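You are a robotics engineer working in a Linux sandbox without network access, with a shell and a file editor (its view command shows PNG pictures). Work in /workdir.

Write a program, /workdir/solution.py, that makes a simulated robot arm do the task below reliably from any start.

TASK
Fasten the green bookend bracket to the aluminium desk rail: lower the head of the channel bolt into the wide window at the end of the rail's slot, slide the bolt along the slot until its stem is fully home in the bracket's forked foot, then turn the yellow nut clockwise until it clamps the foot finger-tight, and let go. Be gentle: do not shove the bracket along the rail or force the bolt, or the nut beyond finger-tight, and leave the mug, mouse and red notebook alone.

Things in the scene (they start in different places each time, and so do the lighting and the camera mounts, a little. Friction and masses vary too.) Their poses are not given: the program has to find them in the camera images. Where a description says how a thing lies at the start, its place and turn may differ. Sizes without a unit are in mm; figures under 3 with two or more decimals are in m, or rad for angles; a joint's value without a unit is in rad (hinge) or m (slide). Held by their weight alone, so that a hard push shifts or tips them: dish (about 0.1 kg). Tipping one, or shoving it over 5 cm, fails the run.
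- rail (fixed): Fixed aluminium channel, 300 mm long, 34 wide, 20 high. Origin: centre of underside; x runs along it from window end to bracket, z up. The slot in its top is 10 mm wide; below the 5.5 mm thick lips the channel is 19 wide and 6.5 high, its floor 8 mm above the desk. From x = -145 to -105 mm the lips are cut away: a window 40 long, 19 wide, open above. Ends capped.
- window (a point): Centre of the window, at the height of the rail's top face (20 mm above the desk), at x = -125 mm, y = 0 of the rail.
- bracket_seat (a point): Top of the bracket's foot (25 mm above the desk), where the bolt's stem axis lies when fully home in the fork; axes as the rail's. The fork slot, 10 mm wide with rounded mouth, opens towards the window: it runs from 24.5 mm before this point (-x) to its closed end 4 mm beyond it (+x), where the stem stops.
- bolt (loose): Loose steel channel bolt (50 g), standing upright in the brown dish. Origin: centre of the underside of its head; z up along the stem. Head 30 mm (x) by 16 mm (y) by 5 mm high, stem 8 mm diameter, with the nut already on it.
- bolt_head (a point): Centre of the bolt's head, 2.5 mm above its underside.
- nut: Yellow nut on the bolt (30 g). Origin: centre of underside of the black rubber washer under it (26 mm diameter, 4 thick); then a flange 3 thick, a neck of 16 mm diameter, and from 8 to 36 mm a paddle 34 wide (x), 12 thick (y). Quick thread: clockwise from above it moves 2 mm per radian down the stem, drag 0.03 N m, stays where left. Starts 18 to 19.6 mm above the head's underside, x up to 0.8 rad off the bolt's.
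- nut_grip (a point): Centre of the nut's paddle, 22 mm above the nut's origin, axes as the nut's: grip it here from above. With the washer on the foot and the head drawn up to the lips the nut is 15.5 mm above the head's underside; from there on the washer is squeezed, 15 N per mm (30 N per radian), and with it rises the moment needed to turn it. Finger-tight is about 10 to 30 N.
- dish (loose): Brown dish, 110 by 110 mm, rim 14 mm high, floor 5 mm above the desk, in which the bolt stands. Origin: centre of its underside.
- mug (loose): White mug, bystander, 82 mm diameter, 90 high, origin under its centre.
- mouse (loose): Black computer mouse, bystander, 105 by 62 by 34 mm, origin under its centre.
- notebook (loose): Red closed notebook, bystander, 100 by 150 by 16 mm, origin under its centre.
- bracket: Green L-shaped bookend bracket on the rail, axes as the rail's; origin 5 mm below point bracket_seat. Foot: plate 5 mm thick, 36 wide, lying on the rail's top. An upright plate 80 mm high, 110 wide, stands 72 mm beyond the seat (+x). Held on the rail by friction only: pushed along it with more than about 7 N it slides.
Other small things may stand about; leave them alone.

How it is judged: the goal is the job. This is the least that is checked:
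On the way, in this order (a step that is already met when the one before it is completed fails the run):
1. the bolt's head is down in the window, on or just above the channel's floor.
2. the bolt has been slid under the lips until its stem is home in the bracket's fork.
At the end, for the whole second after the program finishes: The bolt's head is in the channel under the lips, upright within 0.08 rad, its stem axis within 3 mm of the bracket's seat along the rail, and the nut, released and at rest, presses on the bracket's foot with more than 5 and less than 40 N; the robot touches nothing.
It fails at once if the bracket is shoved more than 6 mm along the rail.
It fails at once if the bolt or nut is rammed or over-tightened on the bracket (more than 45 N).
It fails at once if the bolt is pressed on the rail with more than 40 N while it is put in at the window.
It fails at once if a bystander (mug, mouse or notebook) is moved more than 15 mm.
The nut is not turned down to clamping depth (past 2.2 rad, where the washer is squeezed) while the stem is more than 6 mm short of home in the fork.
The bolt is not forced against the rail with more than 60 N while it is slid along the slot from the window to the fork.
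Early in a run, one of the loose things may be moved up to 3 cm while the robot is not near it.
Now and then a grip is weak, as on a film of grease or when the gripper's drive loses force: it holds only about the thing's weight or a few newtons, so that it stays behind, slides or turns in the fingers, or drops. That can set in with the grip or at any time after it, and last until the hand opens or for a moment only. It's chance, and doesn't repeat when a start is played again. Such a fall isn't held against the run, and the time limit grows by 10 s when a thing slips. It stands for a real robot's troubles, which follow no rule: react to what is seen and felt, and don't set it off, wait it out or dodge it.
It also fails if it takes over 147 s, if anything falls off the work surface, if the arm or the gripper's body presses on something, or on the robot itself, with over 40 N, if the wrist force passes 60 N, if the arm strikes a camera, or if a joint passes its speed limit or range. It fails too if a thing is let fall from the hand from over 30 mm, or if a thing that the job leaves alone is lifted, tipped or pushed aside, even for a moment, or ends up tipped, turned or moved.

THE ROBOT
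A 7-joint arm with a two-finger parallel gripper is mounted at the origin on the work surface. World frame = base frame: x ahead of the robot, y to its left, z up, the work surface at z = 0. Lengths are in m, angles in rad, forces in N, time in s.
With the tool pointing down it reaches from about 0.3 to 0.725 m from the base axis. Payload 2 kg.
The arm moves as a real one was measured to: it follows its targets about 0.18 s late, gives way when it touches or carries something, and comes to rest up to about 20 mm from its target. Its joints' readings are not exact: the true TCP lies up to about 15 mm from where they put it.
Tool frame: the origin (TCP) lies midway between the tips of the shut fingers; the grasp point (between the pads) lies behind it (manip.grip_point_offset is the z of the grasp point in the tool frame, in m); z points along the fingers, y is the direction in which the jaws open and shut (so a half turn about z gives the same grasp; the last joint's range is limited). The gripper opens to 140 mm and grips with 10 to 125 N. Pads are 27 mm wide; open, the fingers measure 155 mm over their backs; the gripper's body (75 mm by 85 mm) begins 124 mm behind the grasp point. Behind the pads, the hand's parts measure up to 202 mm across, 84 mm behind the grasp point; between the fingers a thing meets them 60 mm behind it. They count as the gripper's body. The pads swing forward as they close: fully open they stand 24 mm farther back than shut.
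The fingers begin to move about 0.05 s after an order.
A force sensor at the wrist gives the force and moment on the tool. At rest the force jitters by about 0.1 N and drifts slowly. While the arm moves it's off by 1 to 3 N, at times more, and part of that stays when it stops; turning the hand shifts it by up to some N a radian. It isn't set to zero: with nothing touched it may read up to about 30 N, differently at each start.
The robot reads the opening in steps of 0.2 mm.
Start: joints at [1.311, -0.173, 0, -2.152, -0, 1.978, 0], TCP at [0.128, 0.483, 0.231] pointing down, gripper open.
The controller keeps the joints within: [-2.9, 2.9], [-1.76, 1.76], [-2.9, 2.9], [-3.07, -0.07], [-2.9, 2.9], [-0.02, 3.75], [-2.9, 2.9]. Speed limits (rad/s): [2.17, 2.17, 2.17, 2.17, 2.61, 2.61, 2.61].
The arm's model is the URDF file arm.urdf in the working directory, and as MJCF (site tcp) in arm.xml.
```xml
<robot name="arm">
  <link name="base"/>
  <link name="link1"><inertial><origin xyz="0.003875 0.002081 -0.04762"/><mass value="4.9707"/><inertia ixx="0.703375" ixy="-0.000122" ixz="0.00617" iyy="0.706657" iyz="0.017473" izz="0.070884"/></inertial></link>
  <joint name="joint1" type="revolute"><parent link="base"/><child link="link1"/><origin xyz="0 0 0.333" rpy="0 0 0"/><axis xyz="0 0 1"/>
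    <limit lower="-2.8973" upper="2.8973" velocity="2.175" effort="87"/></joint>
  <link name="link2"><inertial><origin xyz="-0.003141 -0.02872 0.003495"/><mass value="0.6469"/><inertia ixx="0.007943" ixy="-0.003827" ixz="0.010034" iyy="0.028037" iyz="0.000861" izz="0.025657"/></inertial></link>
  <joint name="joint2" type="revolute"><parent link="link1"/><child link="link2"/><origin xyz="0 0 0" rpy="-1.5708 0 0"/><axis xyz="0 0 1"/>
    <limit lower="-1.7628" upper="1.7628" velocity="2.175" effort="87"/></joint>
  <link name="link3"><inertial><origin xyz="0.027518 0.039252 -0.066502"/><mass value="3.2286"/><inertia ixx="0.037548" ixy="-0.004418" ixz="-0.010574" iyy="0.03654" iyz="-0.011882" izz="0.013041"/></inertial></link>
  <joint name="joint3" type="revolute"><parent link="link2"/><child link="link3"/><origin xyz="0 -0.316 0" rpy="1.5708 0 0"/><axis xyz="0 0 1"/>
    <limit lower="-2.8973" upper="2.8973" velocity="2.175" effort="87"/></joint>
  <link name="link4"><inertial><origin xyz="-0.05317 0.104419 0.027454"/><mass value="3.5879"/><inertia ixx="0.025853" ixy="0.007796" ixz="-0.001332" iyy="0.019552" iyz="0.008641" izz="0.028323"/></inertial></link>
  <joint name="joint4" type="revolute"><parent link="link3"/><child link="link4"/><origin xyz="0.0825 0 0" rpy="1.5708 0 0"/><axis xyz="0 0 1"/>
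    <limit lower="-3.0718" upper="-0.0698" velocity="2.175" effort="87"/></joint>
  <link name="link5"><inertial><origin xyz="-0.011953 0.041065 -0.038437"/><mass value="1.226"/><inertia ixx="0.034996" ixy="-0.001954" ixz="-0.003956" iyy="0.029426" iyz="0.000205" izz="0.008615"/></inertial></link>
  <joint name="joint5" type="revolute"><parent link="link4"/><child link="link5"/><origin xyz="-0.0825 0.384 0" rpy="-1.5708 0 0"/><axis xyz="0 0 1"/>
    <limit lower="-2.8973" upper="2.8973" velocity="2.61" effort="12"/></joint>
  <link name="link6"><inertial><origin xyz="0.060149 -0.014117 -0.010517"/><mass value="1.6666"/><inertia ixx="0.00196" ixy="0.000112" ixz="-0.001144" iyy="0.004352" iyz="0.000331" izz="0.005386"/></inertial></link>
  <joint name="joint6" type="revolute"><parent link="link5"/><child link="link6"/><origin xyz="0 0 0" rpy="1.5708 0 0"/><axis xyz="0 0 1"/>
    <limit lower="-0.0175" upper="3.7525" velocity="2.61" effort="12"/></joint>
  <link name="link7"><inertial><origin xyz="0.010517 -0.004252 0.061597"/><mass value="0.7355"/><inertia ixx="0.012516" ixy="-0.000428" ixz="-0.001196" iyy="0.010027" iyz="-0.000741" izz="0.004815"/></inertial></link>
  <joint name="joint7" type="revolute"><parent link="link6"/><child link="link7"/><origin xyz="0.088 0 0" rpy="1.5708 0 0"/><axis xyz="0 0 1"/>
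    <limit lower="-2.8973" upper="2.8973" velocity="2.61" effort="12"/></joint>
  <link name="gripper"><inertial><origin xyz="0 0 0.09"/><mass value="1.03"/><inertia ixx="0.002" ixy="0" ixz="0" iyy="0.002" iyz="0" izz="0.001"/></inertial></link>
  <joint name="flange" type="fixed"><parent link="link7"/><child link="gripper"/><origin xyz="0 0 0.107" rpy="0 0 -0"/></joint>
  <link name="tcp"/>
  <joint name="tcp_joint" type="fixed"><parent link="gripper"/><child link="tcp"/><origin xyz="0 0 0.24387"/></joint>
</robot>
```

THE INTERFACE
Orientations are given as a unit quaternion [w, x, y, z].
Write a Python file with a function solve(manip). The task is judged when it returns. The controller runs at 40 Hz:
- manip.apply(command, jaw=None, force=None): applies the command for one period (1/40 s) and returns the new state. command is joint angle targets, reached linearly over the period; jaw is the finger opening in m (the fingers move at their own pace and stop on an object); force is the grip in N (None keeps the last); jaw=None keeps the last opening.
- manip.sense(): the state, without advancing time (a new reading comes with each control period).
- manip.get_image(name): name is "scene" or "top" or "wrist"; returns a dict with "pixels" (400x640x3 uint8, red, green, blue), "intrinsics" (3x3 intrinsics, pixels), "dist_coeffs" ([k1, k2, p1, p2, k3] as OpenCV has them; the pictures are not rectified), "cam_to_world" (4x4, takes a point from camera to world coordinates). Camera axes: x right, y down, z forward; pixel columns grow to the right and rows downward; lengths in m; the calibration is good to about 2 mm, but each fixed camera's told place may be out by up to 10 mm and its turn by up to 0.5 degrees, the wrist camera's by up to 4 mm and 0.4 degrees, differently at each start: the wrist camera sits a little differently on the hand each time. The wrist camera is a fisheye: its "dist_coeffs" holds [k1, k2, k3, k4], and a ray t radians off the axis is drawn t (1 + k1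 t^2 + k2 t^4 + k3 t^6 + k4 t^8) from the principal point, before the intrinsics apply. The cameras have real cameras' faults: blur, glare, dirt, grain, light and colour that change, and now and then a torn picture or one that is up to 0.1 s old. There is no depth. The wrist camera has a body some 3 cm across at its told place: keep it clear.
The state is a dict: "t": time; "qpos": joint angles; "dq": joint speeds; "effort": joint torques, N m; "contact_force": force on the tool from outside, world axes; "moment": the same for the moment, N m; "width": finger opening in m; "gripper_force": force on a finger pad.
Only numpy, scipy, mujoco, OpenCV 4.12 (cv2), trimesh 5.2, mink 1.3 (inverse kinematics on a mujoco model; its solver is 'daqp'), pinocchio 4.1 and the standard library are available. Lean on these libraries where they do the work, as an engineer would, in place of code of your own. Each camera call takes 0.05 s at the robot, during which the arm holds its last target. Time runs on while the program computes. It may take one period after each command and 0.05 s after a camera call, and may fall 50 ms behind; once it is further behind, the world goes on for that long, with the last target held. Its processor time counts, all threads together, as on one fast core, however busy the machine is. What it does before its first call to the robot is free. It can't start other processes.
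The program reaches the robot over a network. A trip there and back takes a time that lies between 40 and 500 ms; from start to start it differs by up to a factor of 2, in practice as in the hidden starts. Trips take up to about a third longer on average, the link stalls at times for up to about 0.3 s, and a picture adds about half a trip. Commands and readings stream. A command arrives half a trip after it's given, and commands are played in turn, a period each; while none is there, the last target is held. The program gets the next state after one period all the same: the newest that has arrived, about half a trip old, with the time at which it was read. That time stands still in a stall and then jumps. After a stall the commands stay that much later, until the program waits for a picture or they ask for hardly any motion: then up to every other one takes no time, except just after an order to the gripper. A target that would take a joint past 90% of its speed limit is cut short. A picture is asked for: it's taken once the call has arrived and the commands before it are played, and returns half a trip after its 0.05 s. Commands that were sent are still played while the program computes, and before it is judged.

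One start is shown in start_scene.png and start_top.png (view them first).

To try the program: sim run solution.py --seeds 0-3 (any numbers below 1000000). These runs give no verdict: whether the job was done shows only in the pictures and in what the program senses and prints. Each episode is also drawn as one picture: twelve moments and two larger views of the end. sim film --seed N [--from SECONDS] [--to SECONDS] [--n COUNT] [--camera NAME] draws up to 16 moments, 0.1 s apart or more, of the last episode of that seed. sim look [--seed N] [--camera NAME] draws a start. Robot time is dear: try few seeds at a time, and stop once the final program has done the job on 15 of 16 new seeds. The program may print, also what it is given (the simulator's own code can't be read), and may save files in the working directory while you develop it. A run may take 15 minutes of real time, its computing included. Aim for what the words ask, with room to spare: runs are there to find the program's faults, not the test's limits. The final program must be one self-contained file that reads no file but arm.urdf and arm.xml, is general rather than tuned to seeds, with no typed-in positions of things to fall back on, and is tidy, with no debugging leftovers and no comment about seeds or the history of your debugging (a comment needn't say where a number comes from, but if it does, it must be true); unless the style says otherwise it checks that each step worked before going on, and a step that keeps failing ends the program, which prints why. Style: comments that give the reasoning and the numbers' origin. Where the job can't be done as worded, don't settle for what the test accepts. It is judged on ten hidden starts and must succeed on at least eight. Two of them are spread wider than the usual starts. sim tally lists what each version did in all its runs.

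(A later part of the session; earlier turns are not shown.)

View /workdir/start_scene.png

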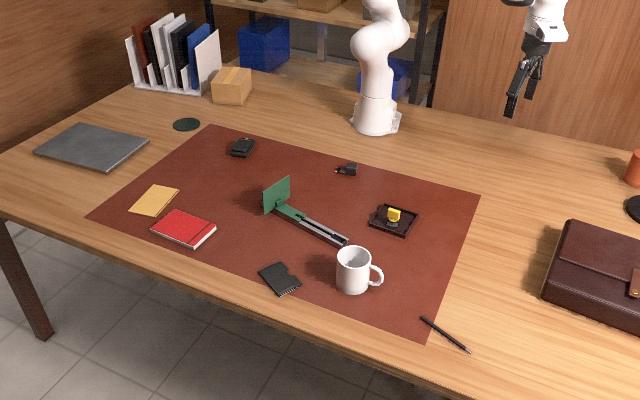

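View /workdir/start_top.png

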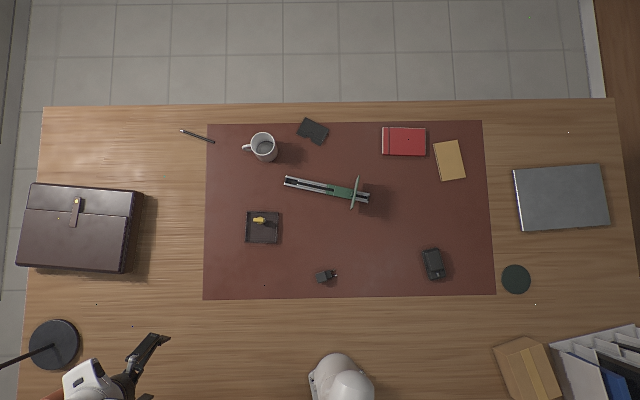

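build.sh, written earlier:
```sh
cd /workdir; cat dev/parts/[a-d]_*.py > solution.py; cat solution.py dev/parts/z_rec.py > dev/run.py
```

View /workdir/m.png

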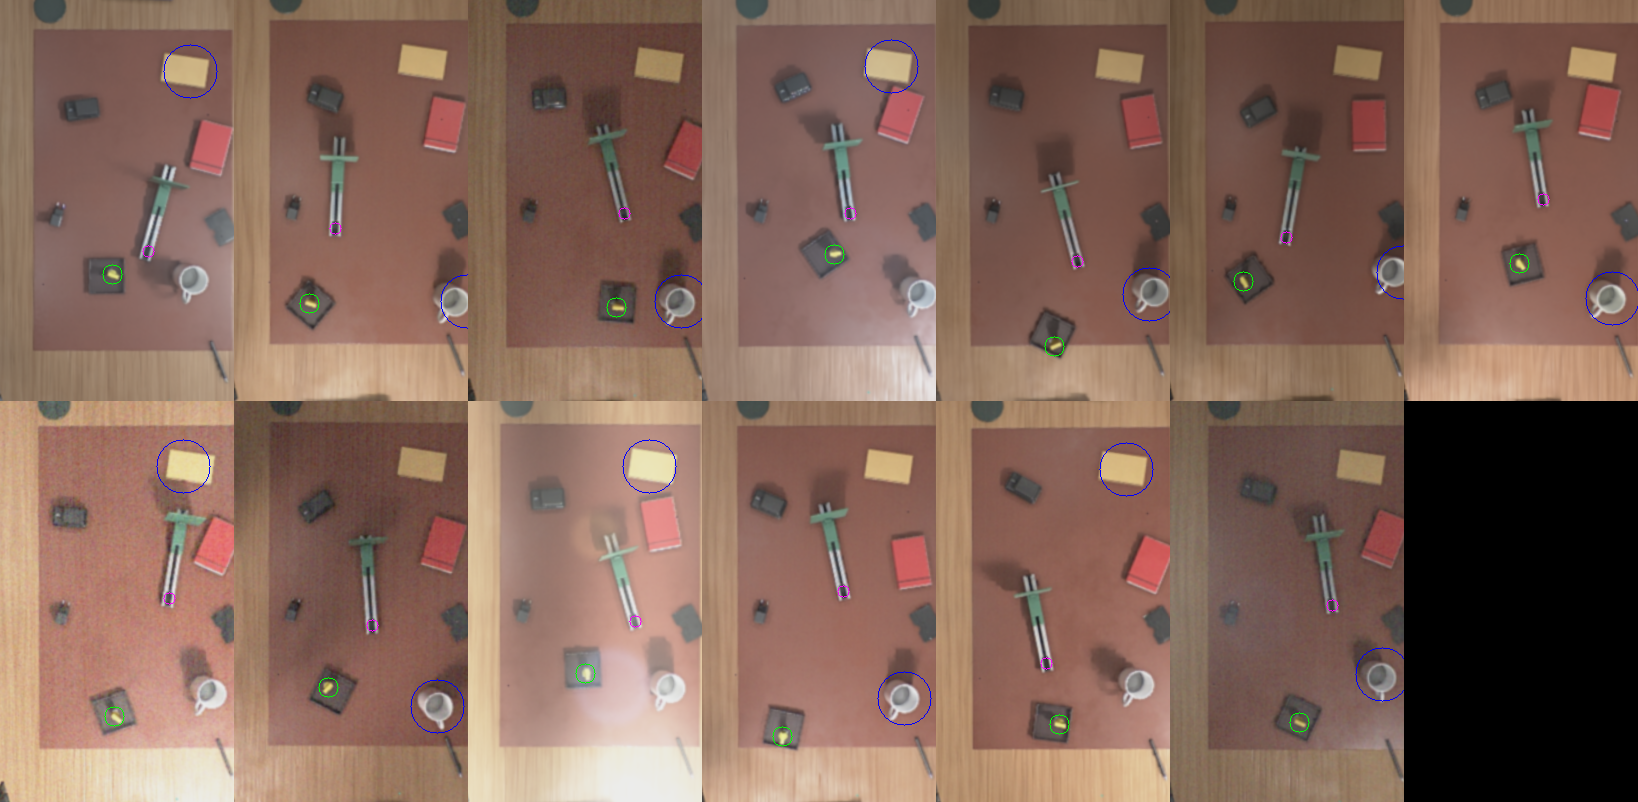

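```bash
cd /workdir && sed -i 's/self.plan\[..., 2\] - 0.3 \* self.plan\[..., 0\]/self.plan[..., 2] - 0.6 * self.plan[..., 0]/' dev/parts/c_vision.py && sh dev/build.sh && python3 dev/t_ov.py 0 14 >/dev/null; python3 - <<'EOF'
import pickle,glob,numpy as np,sys
sys.path.insert(0,'dev');from plot import plot
P=[]
for fn in ['dev/rec/222332_25164.pkl','dev/rec/221423_5071.pkl','dev/rec/221889_14850.pkl']:
    log,ims,fits=pickle.load(open(fn,'rb'));log=[l for l in log if l[1]['t']<45]
    t=np.array([l[1]['t'] for l in log]);q=np.array([l[1]['qpos'] for l in log]);P.append((fn,[(t,q[:,j]) for j in range(7)]))
plot(P,'m2.png',H=330)
EOF
```

View /workdir/m.png

View /workdir/m2.png

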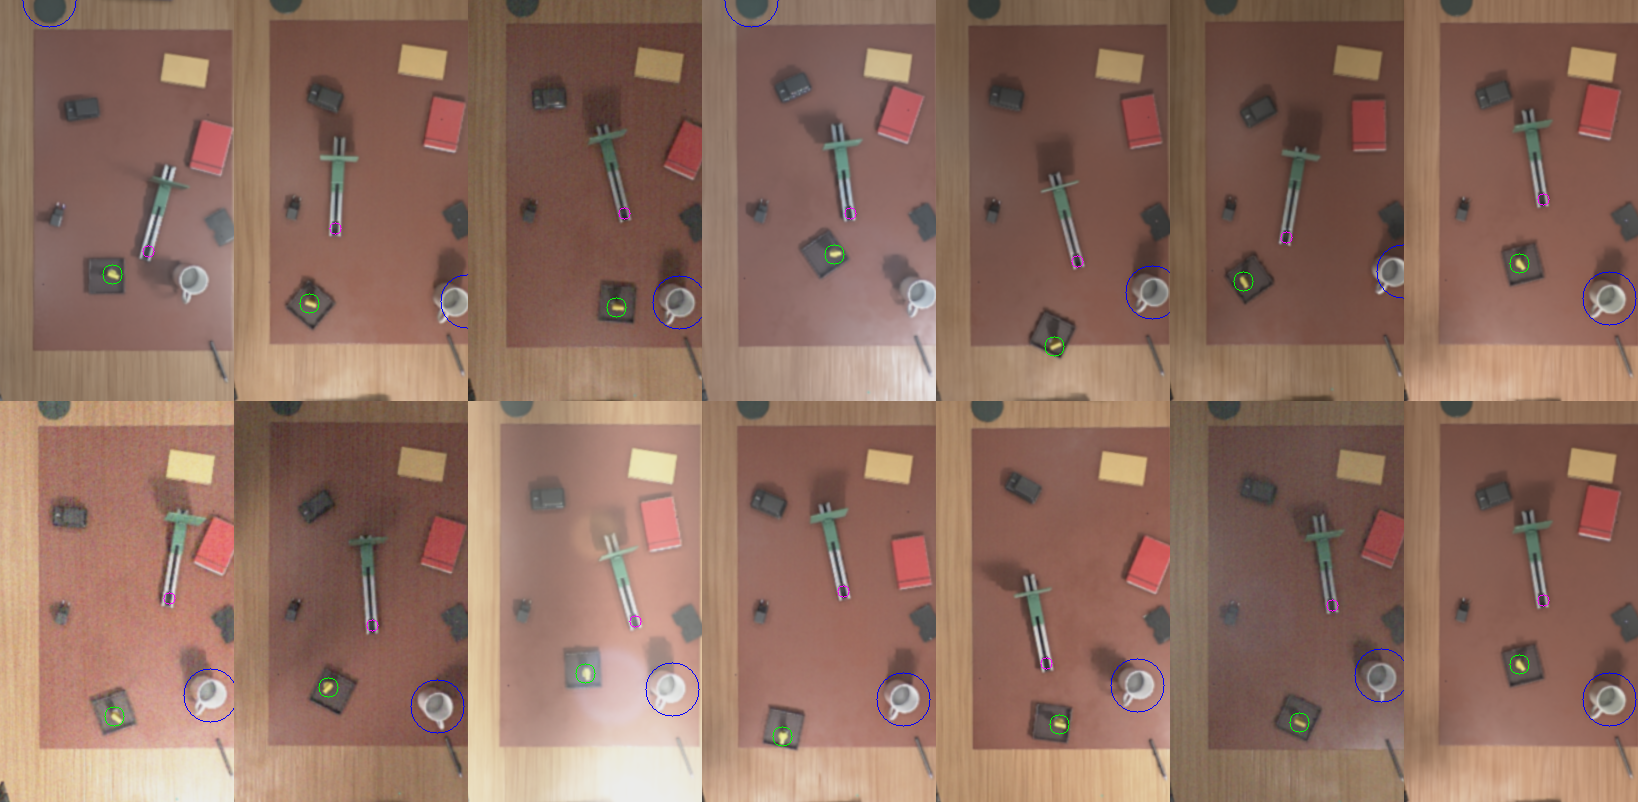

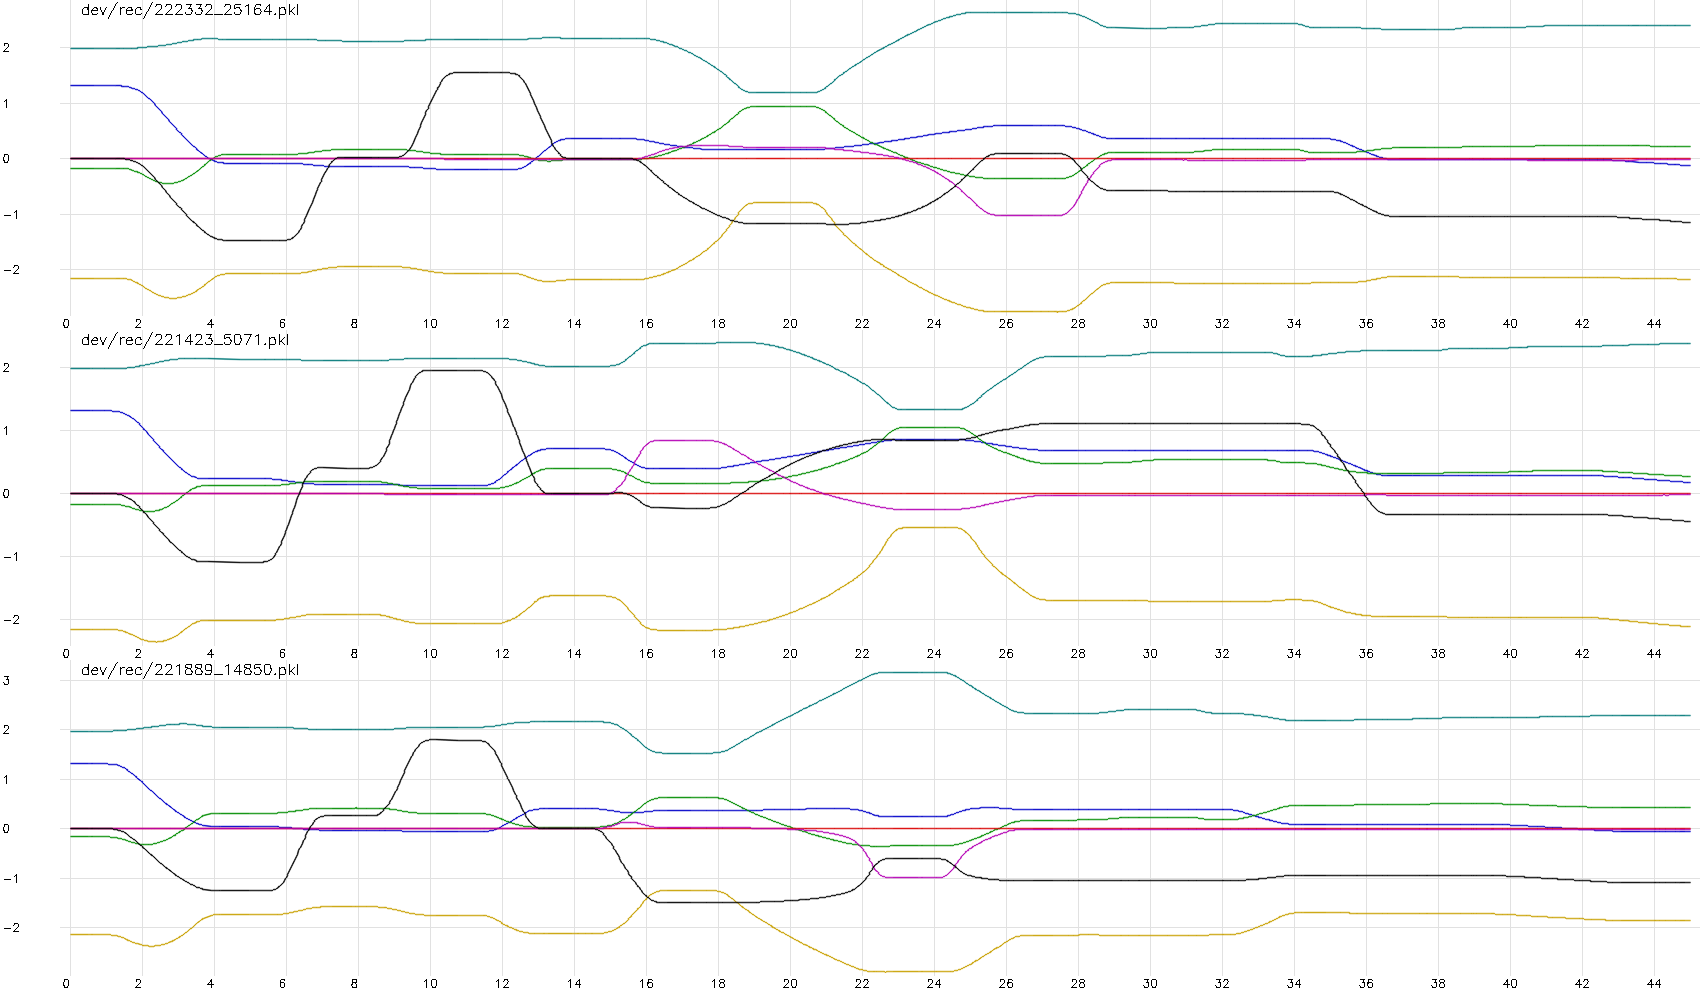

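```bash
cd /workdir && cat > dev/ed.py <<'EOF'
def sub(s,a,b):
    assert s.count(a)==1,(s.count(a),a);return s.replace(a,b)
def between(s,a,b,new):
    i=s.index(a);j=s.index(b,i);return s[:i]+new+s[j:]
class F:
    def __init__(s,n):s.p='/workdir/dev/parts/'+{'a':'a_head','b':'b_arm','c':'c_vision','d':'d_job'}[n]+'.py';s.s=open(s.p).read()
    def sub(s,a,b):s.s=sub(s.s,a,b);open(s.p,'w').write(s.s)
    def between(s,a,b,n):s.s=between(s.s,a,b,n);open(s.p,'w').write(s.s)
EOF
python3 - <<'EOF'
import sys;sys.path.insert(0,'/workdir/dev');from ed import F
c=F('c')
c.sub("cv2.GaussianBlur(wide - wider, (0, 0), 6), 1, 1)","cv2.GaussianBlur((wide - wider) * self.plan[..., 2], (0, 0), 6), 1, 1)")
b=F('b')
b.sub("        self.limits = [","        # Keep off the stretched and the folded elbow, and off the straight wrist at pi.\n        self.model.jnt_range[3], self.model.jnt_range[5] = (-2.92, -0.55), (0.4, 3.1)\n        self.limits = [")
b.sub("        mujoco.mj_inverse(","        mujoco.mj_inverse(")
b.sub('        self.data = mujoco.MjData(self.model)\n','        self.model.opt.disableflags |= mujoco.mjtDisableBit.mjDSBL_LIMIT  # no limit torques\n        self.data = mujoco.MjData(self.model)\n')
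d=F('d')
d.sub('''            scene.face_nut(bearing_of(scene.nut()))
            # The head is some 0.4 rad on from the paddle: look at its two long sides.
            views = [self.look_aslant(0.4, lean) for lean in (0.6, -0.6)]''','''            views = [self.look_aslant(0, lean) for lean in (0.6, -0.6)]''')
d.sub('''        """A picture of the nut with the hand at `yaw` to it, leaning sideways as far as it can."""''','''        """A picture of the nut with the hand leaning sideways, as far as it can up to `lean`.

        At yaw 0 it leans across the arm's reach, which bends the arm least.
        """''')
d.sub("turn(yaw_of(nut) + yaw) @ DOWN","turn(bearing_of(nut) + yaw) @ DOWN")
d.sub("self.look_aslant(-0.3, leans.pop(0))","self.look_aslant(0.7, leans.pop(0))")
d.sub('''            arm.move(middle @ turn(yaw) @ shift(0.03) @ DOWN)  # 30 mm on centres it in the picture
''','''            with contextlib.suppress(OutOfReach):
                arm.move(middle @ turn(yaw) @ shift(0.03) @ DOWN)  # 30 mm on centres the picture
''')
d.sub('''rad from the head")''','''rad from the head DBG {evidence.max()/np.median(evidence):.1f}")''')
EOF
cat > dev/parts/y_fault.py <<'EOF'

# Development only: loosen the fingers once, at a chosen step, to exercise the recovery code.
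def _inject(plan):
    names=['carry','insert','slide_home','tighten'];st=dict(step=None,n=0,done=False,left=0)
    for nm in names:
        def wrapf(f,nm=nm):
            def g(self,*a):
                st['step'],st['n'],st['job']=nm,0,self
                try:return f(self,*a)
                finally:st['step']=None
            return g
        setattr(Job,nm,wrapf(getattr(Job,nm)))
    ap=_Rec.apply
    def apply(s,c,jaw=None,force=None):
        st['n']+=1
        if not st['done'] and st['step']:
            step,when,gap,ticks=plan(st['job'])
            if st['step']==step and st['n']>=when*40:st['done']=True;st['left']=ticks;st['gap']=gap;print('INJECT',step,when,gap,ticks,'t',round(s.m.sense()['t'],1))
        if st['left']>0:
            st['left']-=1
            if jaw:st['left']=0
            else:jaw=st['gap']
        return ap(s,c,jaw,force)
    _Rec.apply=apply
EOF
cat > dev/fault.sh <<'EOF'
# fault.sh name seeds "plan tuple"
cd /workdir; cat solution.py dev/parts/z_rec.py dev/parts/y_fault.py > dev/f_$1.py; echo "_inject(lambda job:$3)" >> dev/f_$1.py; sim run dev/f_$1.py --seeds $2 > dev/f_$1.out 2>&1
EOF
sh dev/build.sh; python3 dev/t_ov.py 0 14 >/dev/null; python3 - <<'EOF'
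exec(open('solution.py').read())
a=Arm();a.reference=np.array([0,-.173,0,-2.152,0,1.978,0])
for z in(.03,.15):
  for r in(.28,.3,.35,.7,.73,.76,.78):
    try:print(r,z,np.round(a.solve_path(a.line(shift(r,0,z)@DOWN))[-1],2))
    except Failure as e:print(e)
for r in(.35,.4,.5,.6,.68,.72):
    try:print('lean',r,np.round(a.solve_path(a.line(shift(r,0,.04)@DOWN@pose(rotvec=(.6,0,0))@shift(z=-.11)))[-1],2))
    except Failure as e:print(e)
EOF
sh dev/fault.sh a 14 "('carry',2.2,.02,6)" & sh dev/fault.sh b 15 "('slide_home',2.0,.0135,2000)" & sh dev/fault.sh c 16 "('tighten',3.0,.02,2000)" & wait; cat dev/f_[abc].out
```

View /workdir/m.png

```text
the pose at [0.329 0.    0.075] is out of reach
the pose at [0.322 0.    0.052] is out of reach
0.35 0.03 [-0.   -0.28 -0.   -2.84 -0.    2.55  0.  ]
0.7 0.03 [ 0.    0.63  0.   -1.57 -0.    2.2   0.  ]
0.73 0.03 [ 0.    0.73  0.   -1.4  -0.    2.13 -0.  ]
0.76 0.03 [ 0.    0.85  0.   -1.19 -0.    2.04 -0.  ]
0.78 0.03 [ 0.    0.95  0.   -1.01 -0.    1.96 -0.  ]
the pose at [0.28 0.   0.15] is out of reach
0.3 0.15 [-0.   -0.76 -0.   -2.84 -0.    2.07 -0.  ]
0.35 0.15 [-0.   -0.58  0.   -2.73 -0.    2.15 -0.  ]
0.7 0.15 [ 0.    0.51  0.   -1.45 -0.    1.96 -0.  ]
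0.73 0.15 [ 0.    0.62  0.   -1.26 -0.    1.89 -0.  ]
0.76 0.15 [ 0.    0.77  0.   -1.02 -0.    1.79 -0.  ]
0.78 0.15 [ 0.    0.92  0.   -0.75 -0.    1.67 -0.  ]
lean 0.35 [-0.61 -0.19  0.   -2.51  0.51  1.9  -0.88]
lean 0.4 [-0.54 -0.07  0.   -2.38  0.54  1.92 -0.83]
lean 0.5 [-0.45  0.16 -0.   -2.09  0.57  1.9  -0.74]
lean 0.6 [-0.39  0.42  0.   -1.72  0.57  1.84 -0.63]
lean 0.68 [-0.35  0.67  0.   -1.33  0.57  1.74 -0.53]
lean 0.72 [-0.34  0.84  0.   -1.05  0.56  1.65 -0.46]
seed 14: ran (122.93 s, 2.39 s of it while the program computed)
  peaks (forces smoothed over 0.04 s; joint_speed as a share of its limit): {'wrist_N': 3.64, 'joint_speed': 0.62}
  printed:
     11.5 s  rail at [0.66  0.042], seat at x = 34.3 mm
     21.0 s  bolt at [0.576 0.363], nut 0.56 rad from the head DBG 3.6
    INJECT carry 2.2 0.02 6 t 31.5
     32.2 s  the fingers' gap went from 9.2 to 13.2 mm; starting again from a new grip
     44.5 s  DBG attitude 0.72 0.91 1.33
     44.5 s  DBG shares [0.92 0.82 0.94] [591.1 212.   10.3] tilt 1.29 [-0.51078126  0.81298088  0.27957931]
     44.5 s  the bolt has fallen over
     80.5 s  DBG attitude 0.90 0.79 1.52
     80.5 s  DBG shares [0.95 0.43 0.96] [577.5 362.2  24.2] tilt 0.00 [-1.09001467e-04 -3.71826392e-04  9.99999925e-01]
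     80.5 s  bolt at [0.577 0.362], nut 0.56 rad from the head DBG 6.0
     96.8 s  head lowered to 7.2 mm
    109.3 s  stem 0.7 mm from home, resisting with 1.8 N
    117.1 s  nut turned to 2.88 rad with 0.17 N m
    121.2 s  hand off: stem -0.3 mm from home, nut at 2.84 rad, seat at x = 33.2 mm
    121.2 s  done
    saved dev/rec/222561_26371.pkl
seed 14 drawn, picture: /workdir/pics/film_16_14.png
1 run
seed 15: ran (26.5 s, 0.37 s of it while the program computed)
  peaks (forces smoothed over 0.04 s; joint_speed as a share of its limit): {'wrist_N': 1.2, 'joint_speed': 0.62}
  printed:
     11.1 s  rail at [ 0.528 -0.095], seat at x = 30.6 mm
     22.9 s  giving up: the pose at [ 0.699 -0.397  0.15 ] is out of reach
    saved dev/rec/222425_26372.pkl
seed 15 drawn, picture: /workdir/pics/film_17_15.png
1 run
seed 16: stopped at 147.01 s: out of time (147.01 s, 2.35 s of it while the program computed)
  peaks (forces smoothed over 0.04 s; joint_speed as a share of its limit): {'wrist_N': 8.9, 'joint_speed': 0.63}
  printed:
     10.9 s  rail at [0.49  0.058], seat at x = 32.5 mm
     22.0 s  bolt at [0.513 0.33 ], nut 0.14 rad from the head DBG 2.3
     38.8 s  head lowered to 19.3 mm
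     44.8 s  head lowered to 19.1 mm
     51.1 s  head lowered to 19.2 mm
     57.2 s  head lowered to 19.2 mm
     63.3 s  head lowered to 19.1 mm
     63.9 s  the head does not go into the window; starting again from a new grip
     82.5 s  DBG attitude 0.72 0.68 1.32
     82.5 s  DBG shares [0.46 1.   0.24] [517.4 333.5  24.2] tilt 0.00 [-3.73356844e-05  7.00754764e-05  9.99999997e-01]
     82.5 s  the bolt's outline does not fit; starting again from a new grip
     93.6 s  DBG attitude 0.88 0.82 1.72
     93.6 s  DBG shares [0.9  0.98 0.17] [517.1 335.2  26. ] tilt 0.00 [-1.29707418e-04  6.00054808e-04  9.99999812e-01]
     93.6 s  bolt at [0.517 0.335], nut 0.56 rad from the head DBG 3.5
    110.3 s  head lowered to 8.6 mm
    122.8 s  stem -1.7 mm from home, resisting with 1.6 N
    INJECT tighten 3.0 0.02 2000 t 125.8
    127.3 s  the fingers' gap went from 9.2 to 19.9 mm; starting again from a new grip
    132.9 s  hand off: stem 0.4 mm from home, nut at 1.54 rad, seat at x = 32.3 mm
    144.3 s  nut turned to 2.88 rad with 0.18 N m
    saved dev/rec/222595_26373.pkl
seed 16 drawn, picture: /workdir/pics/film_18_16.png
1 run
```

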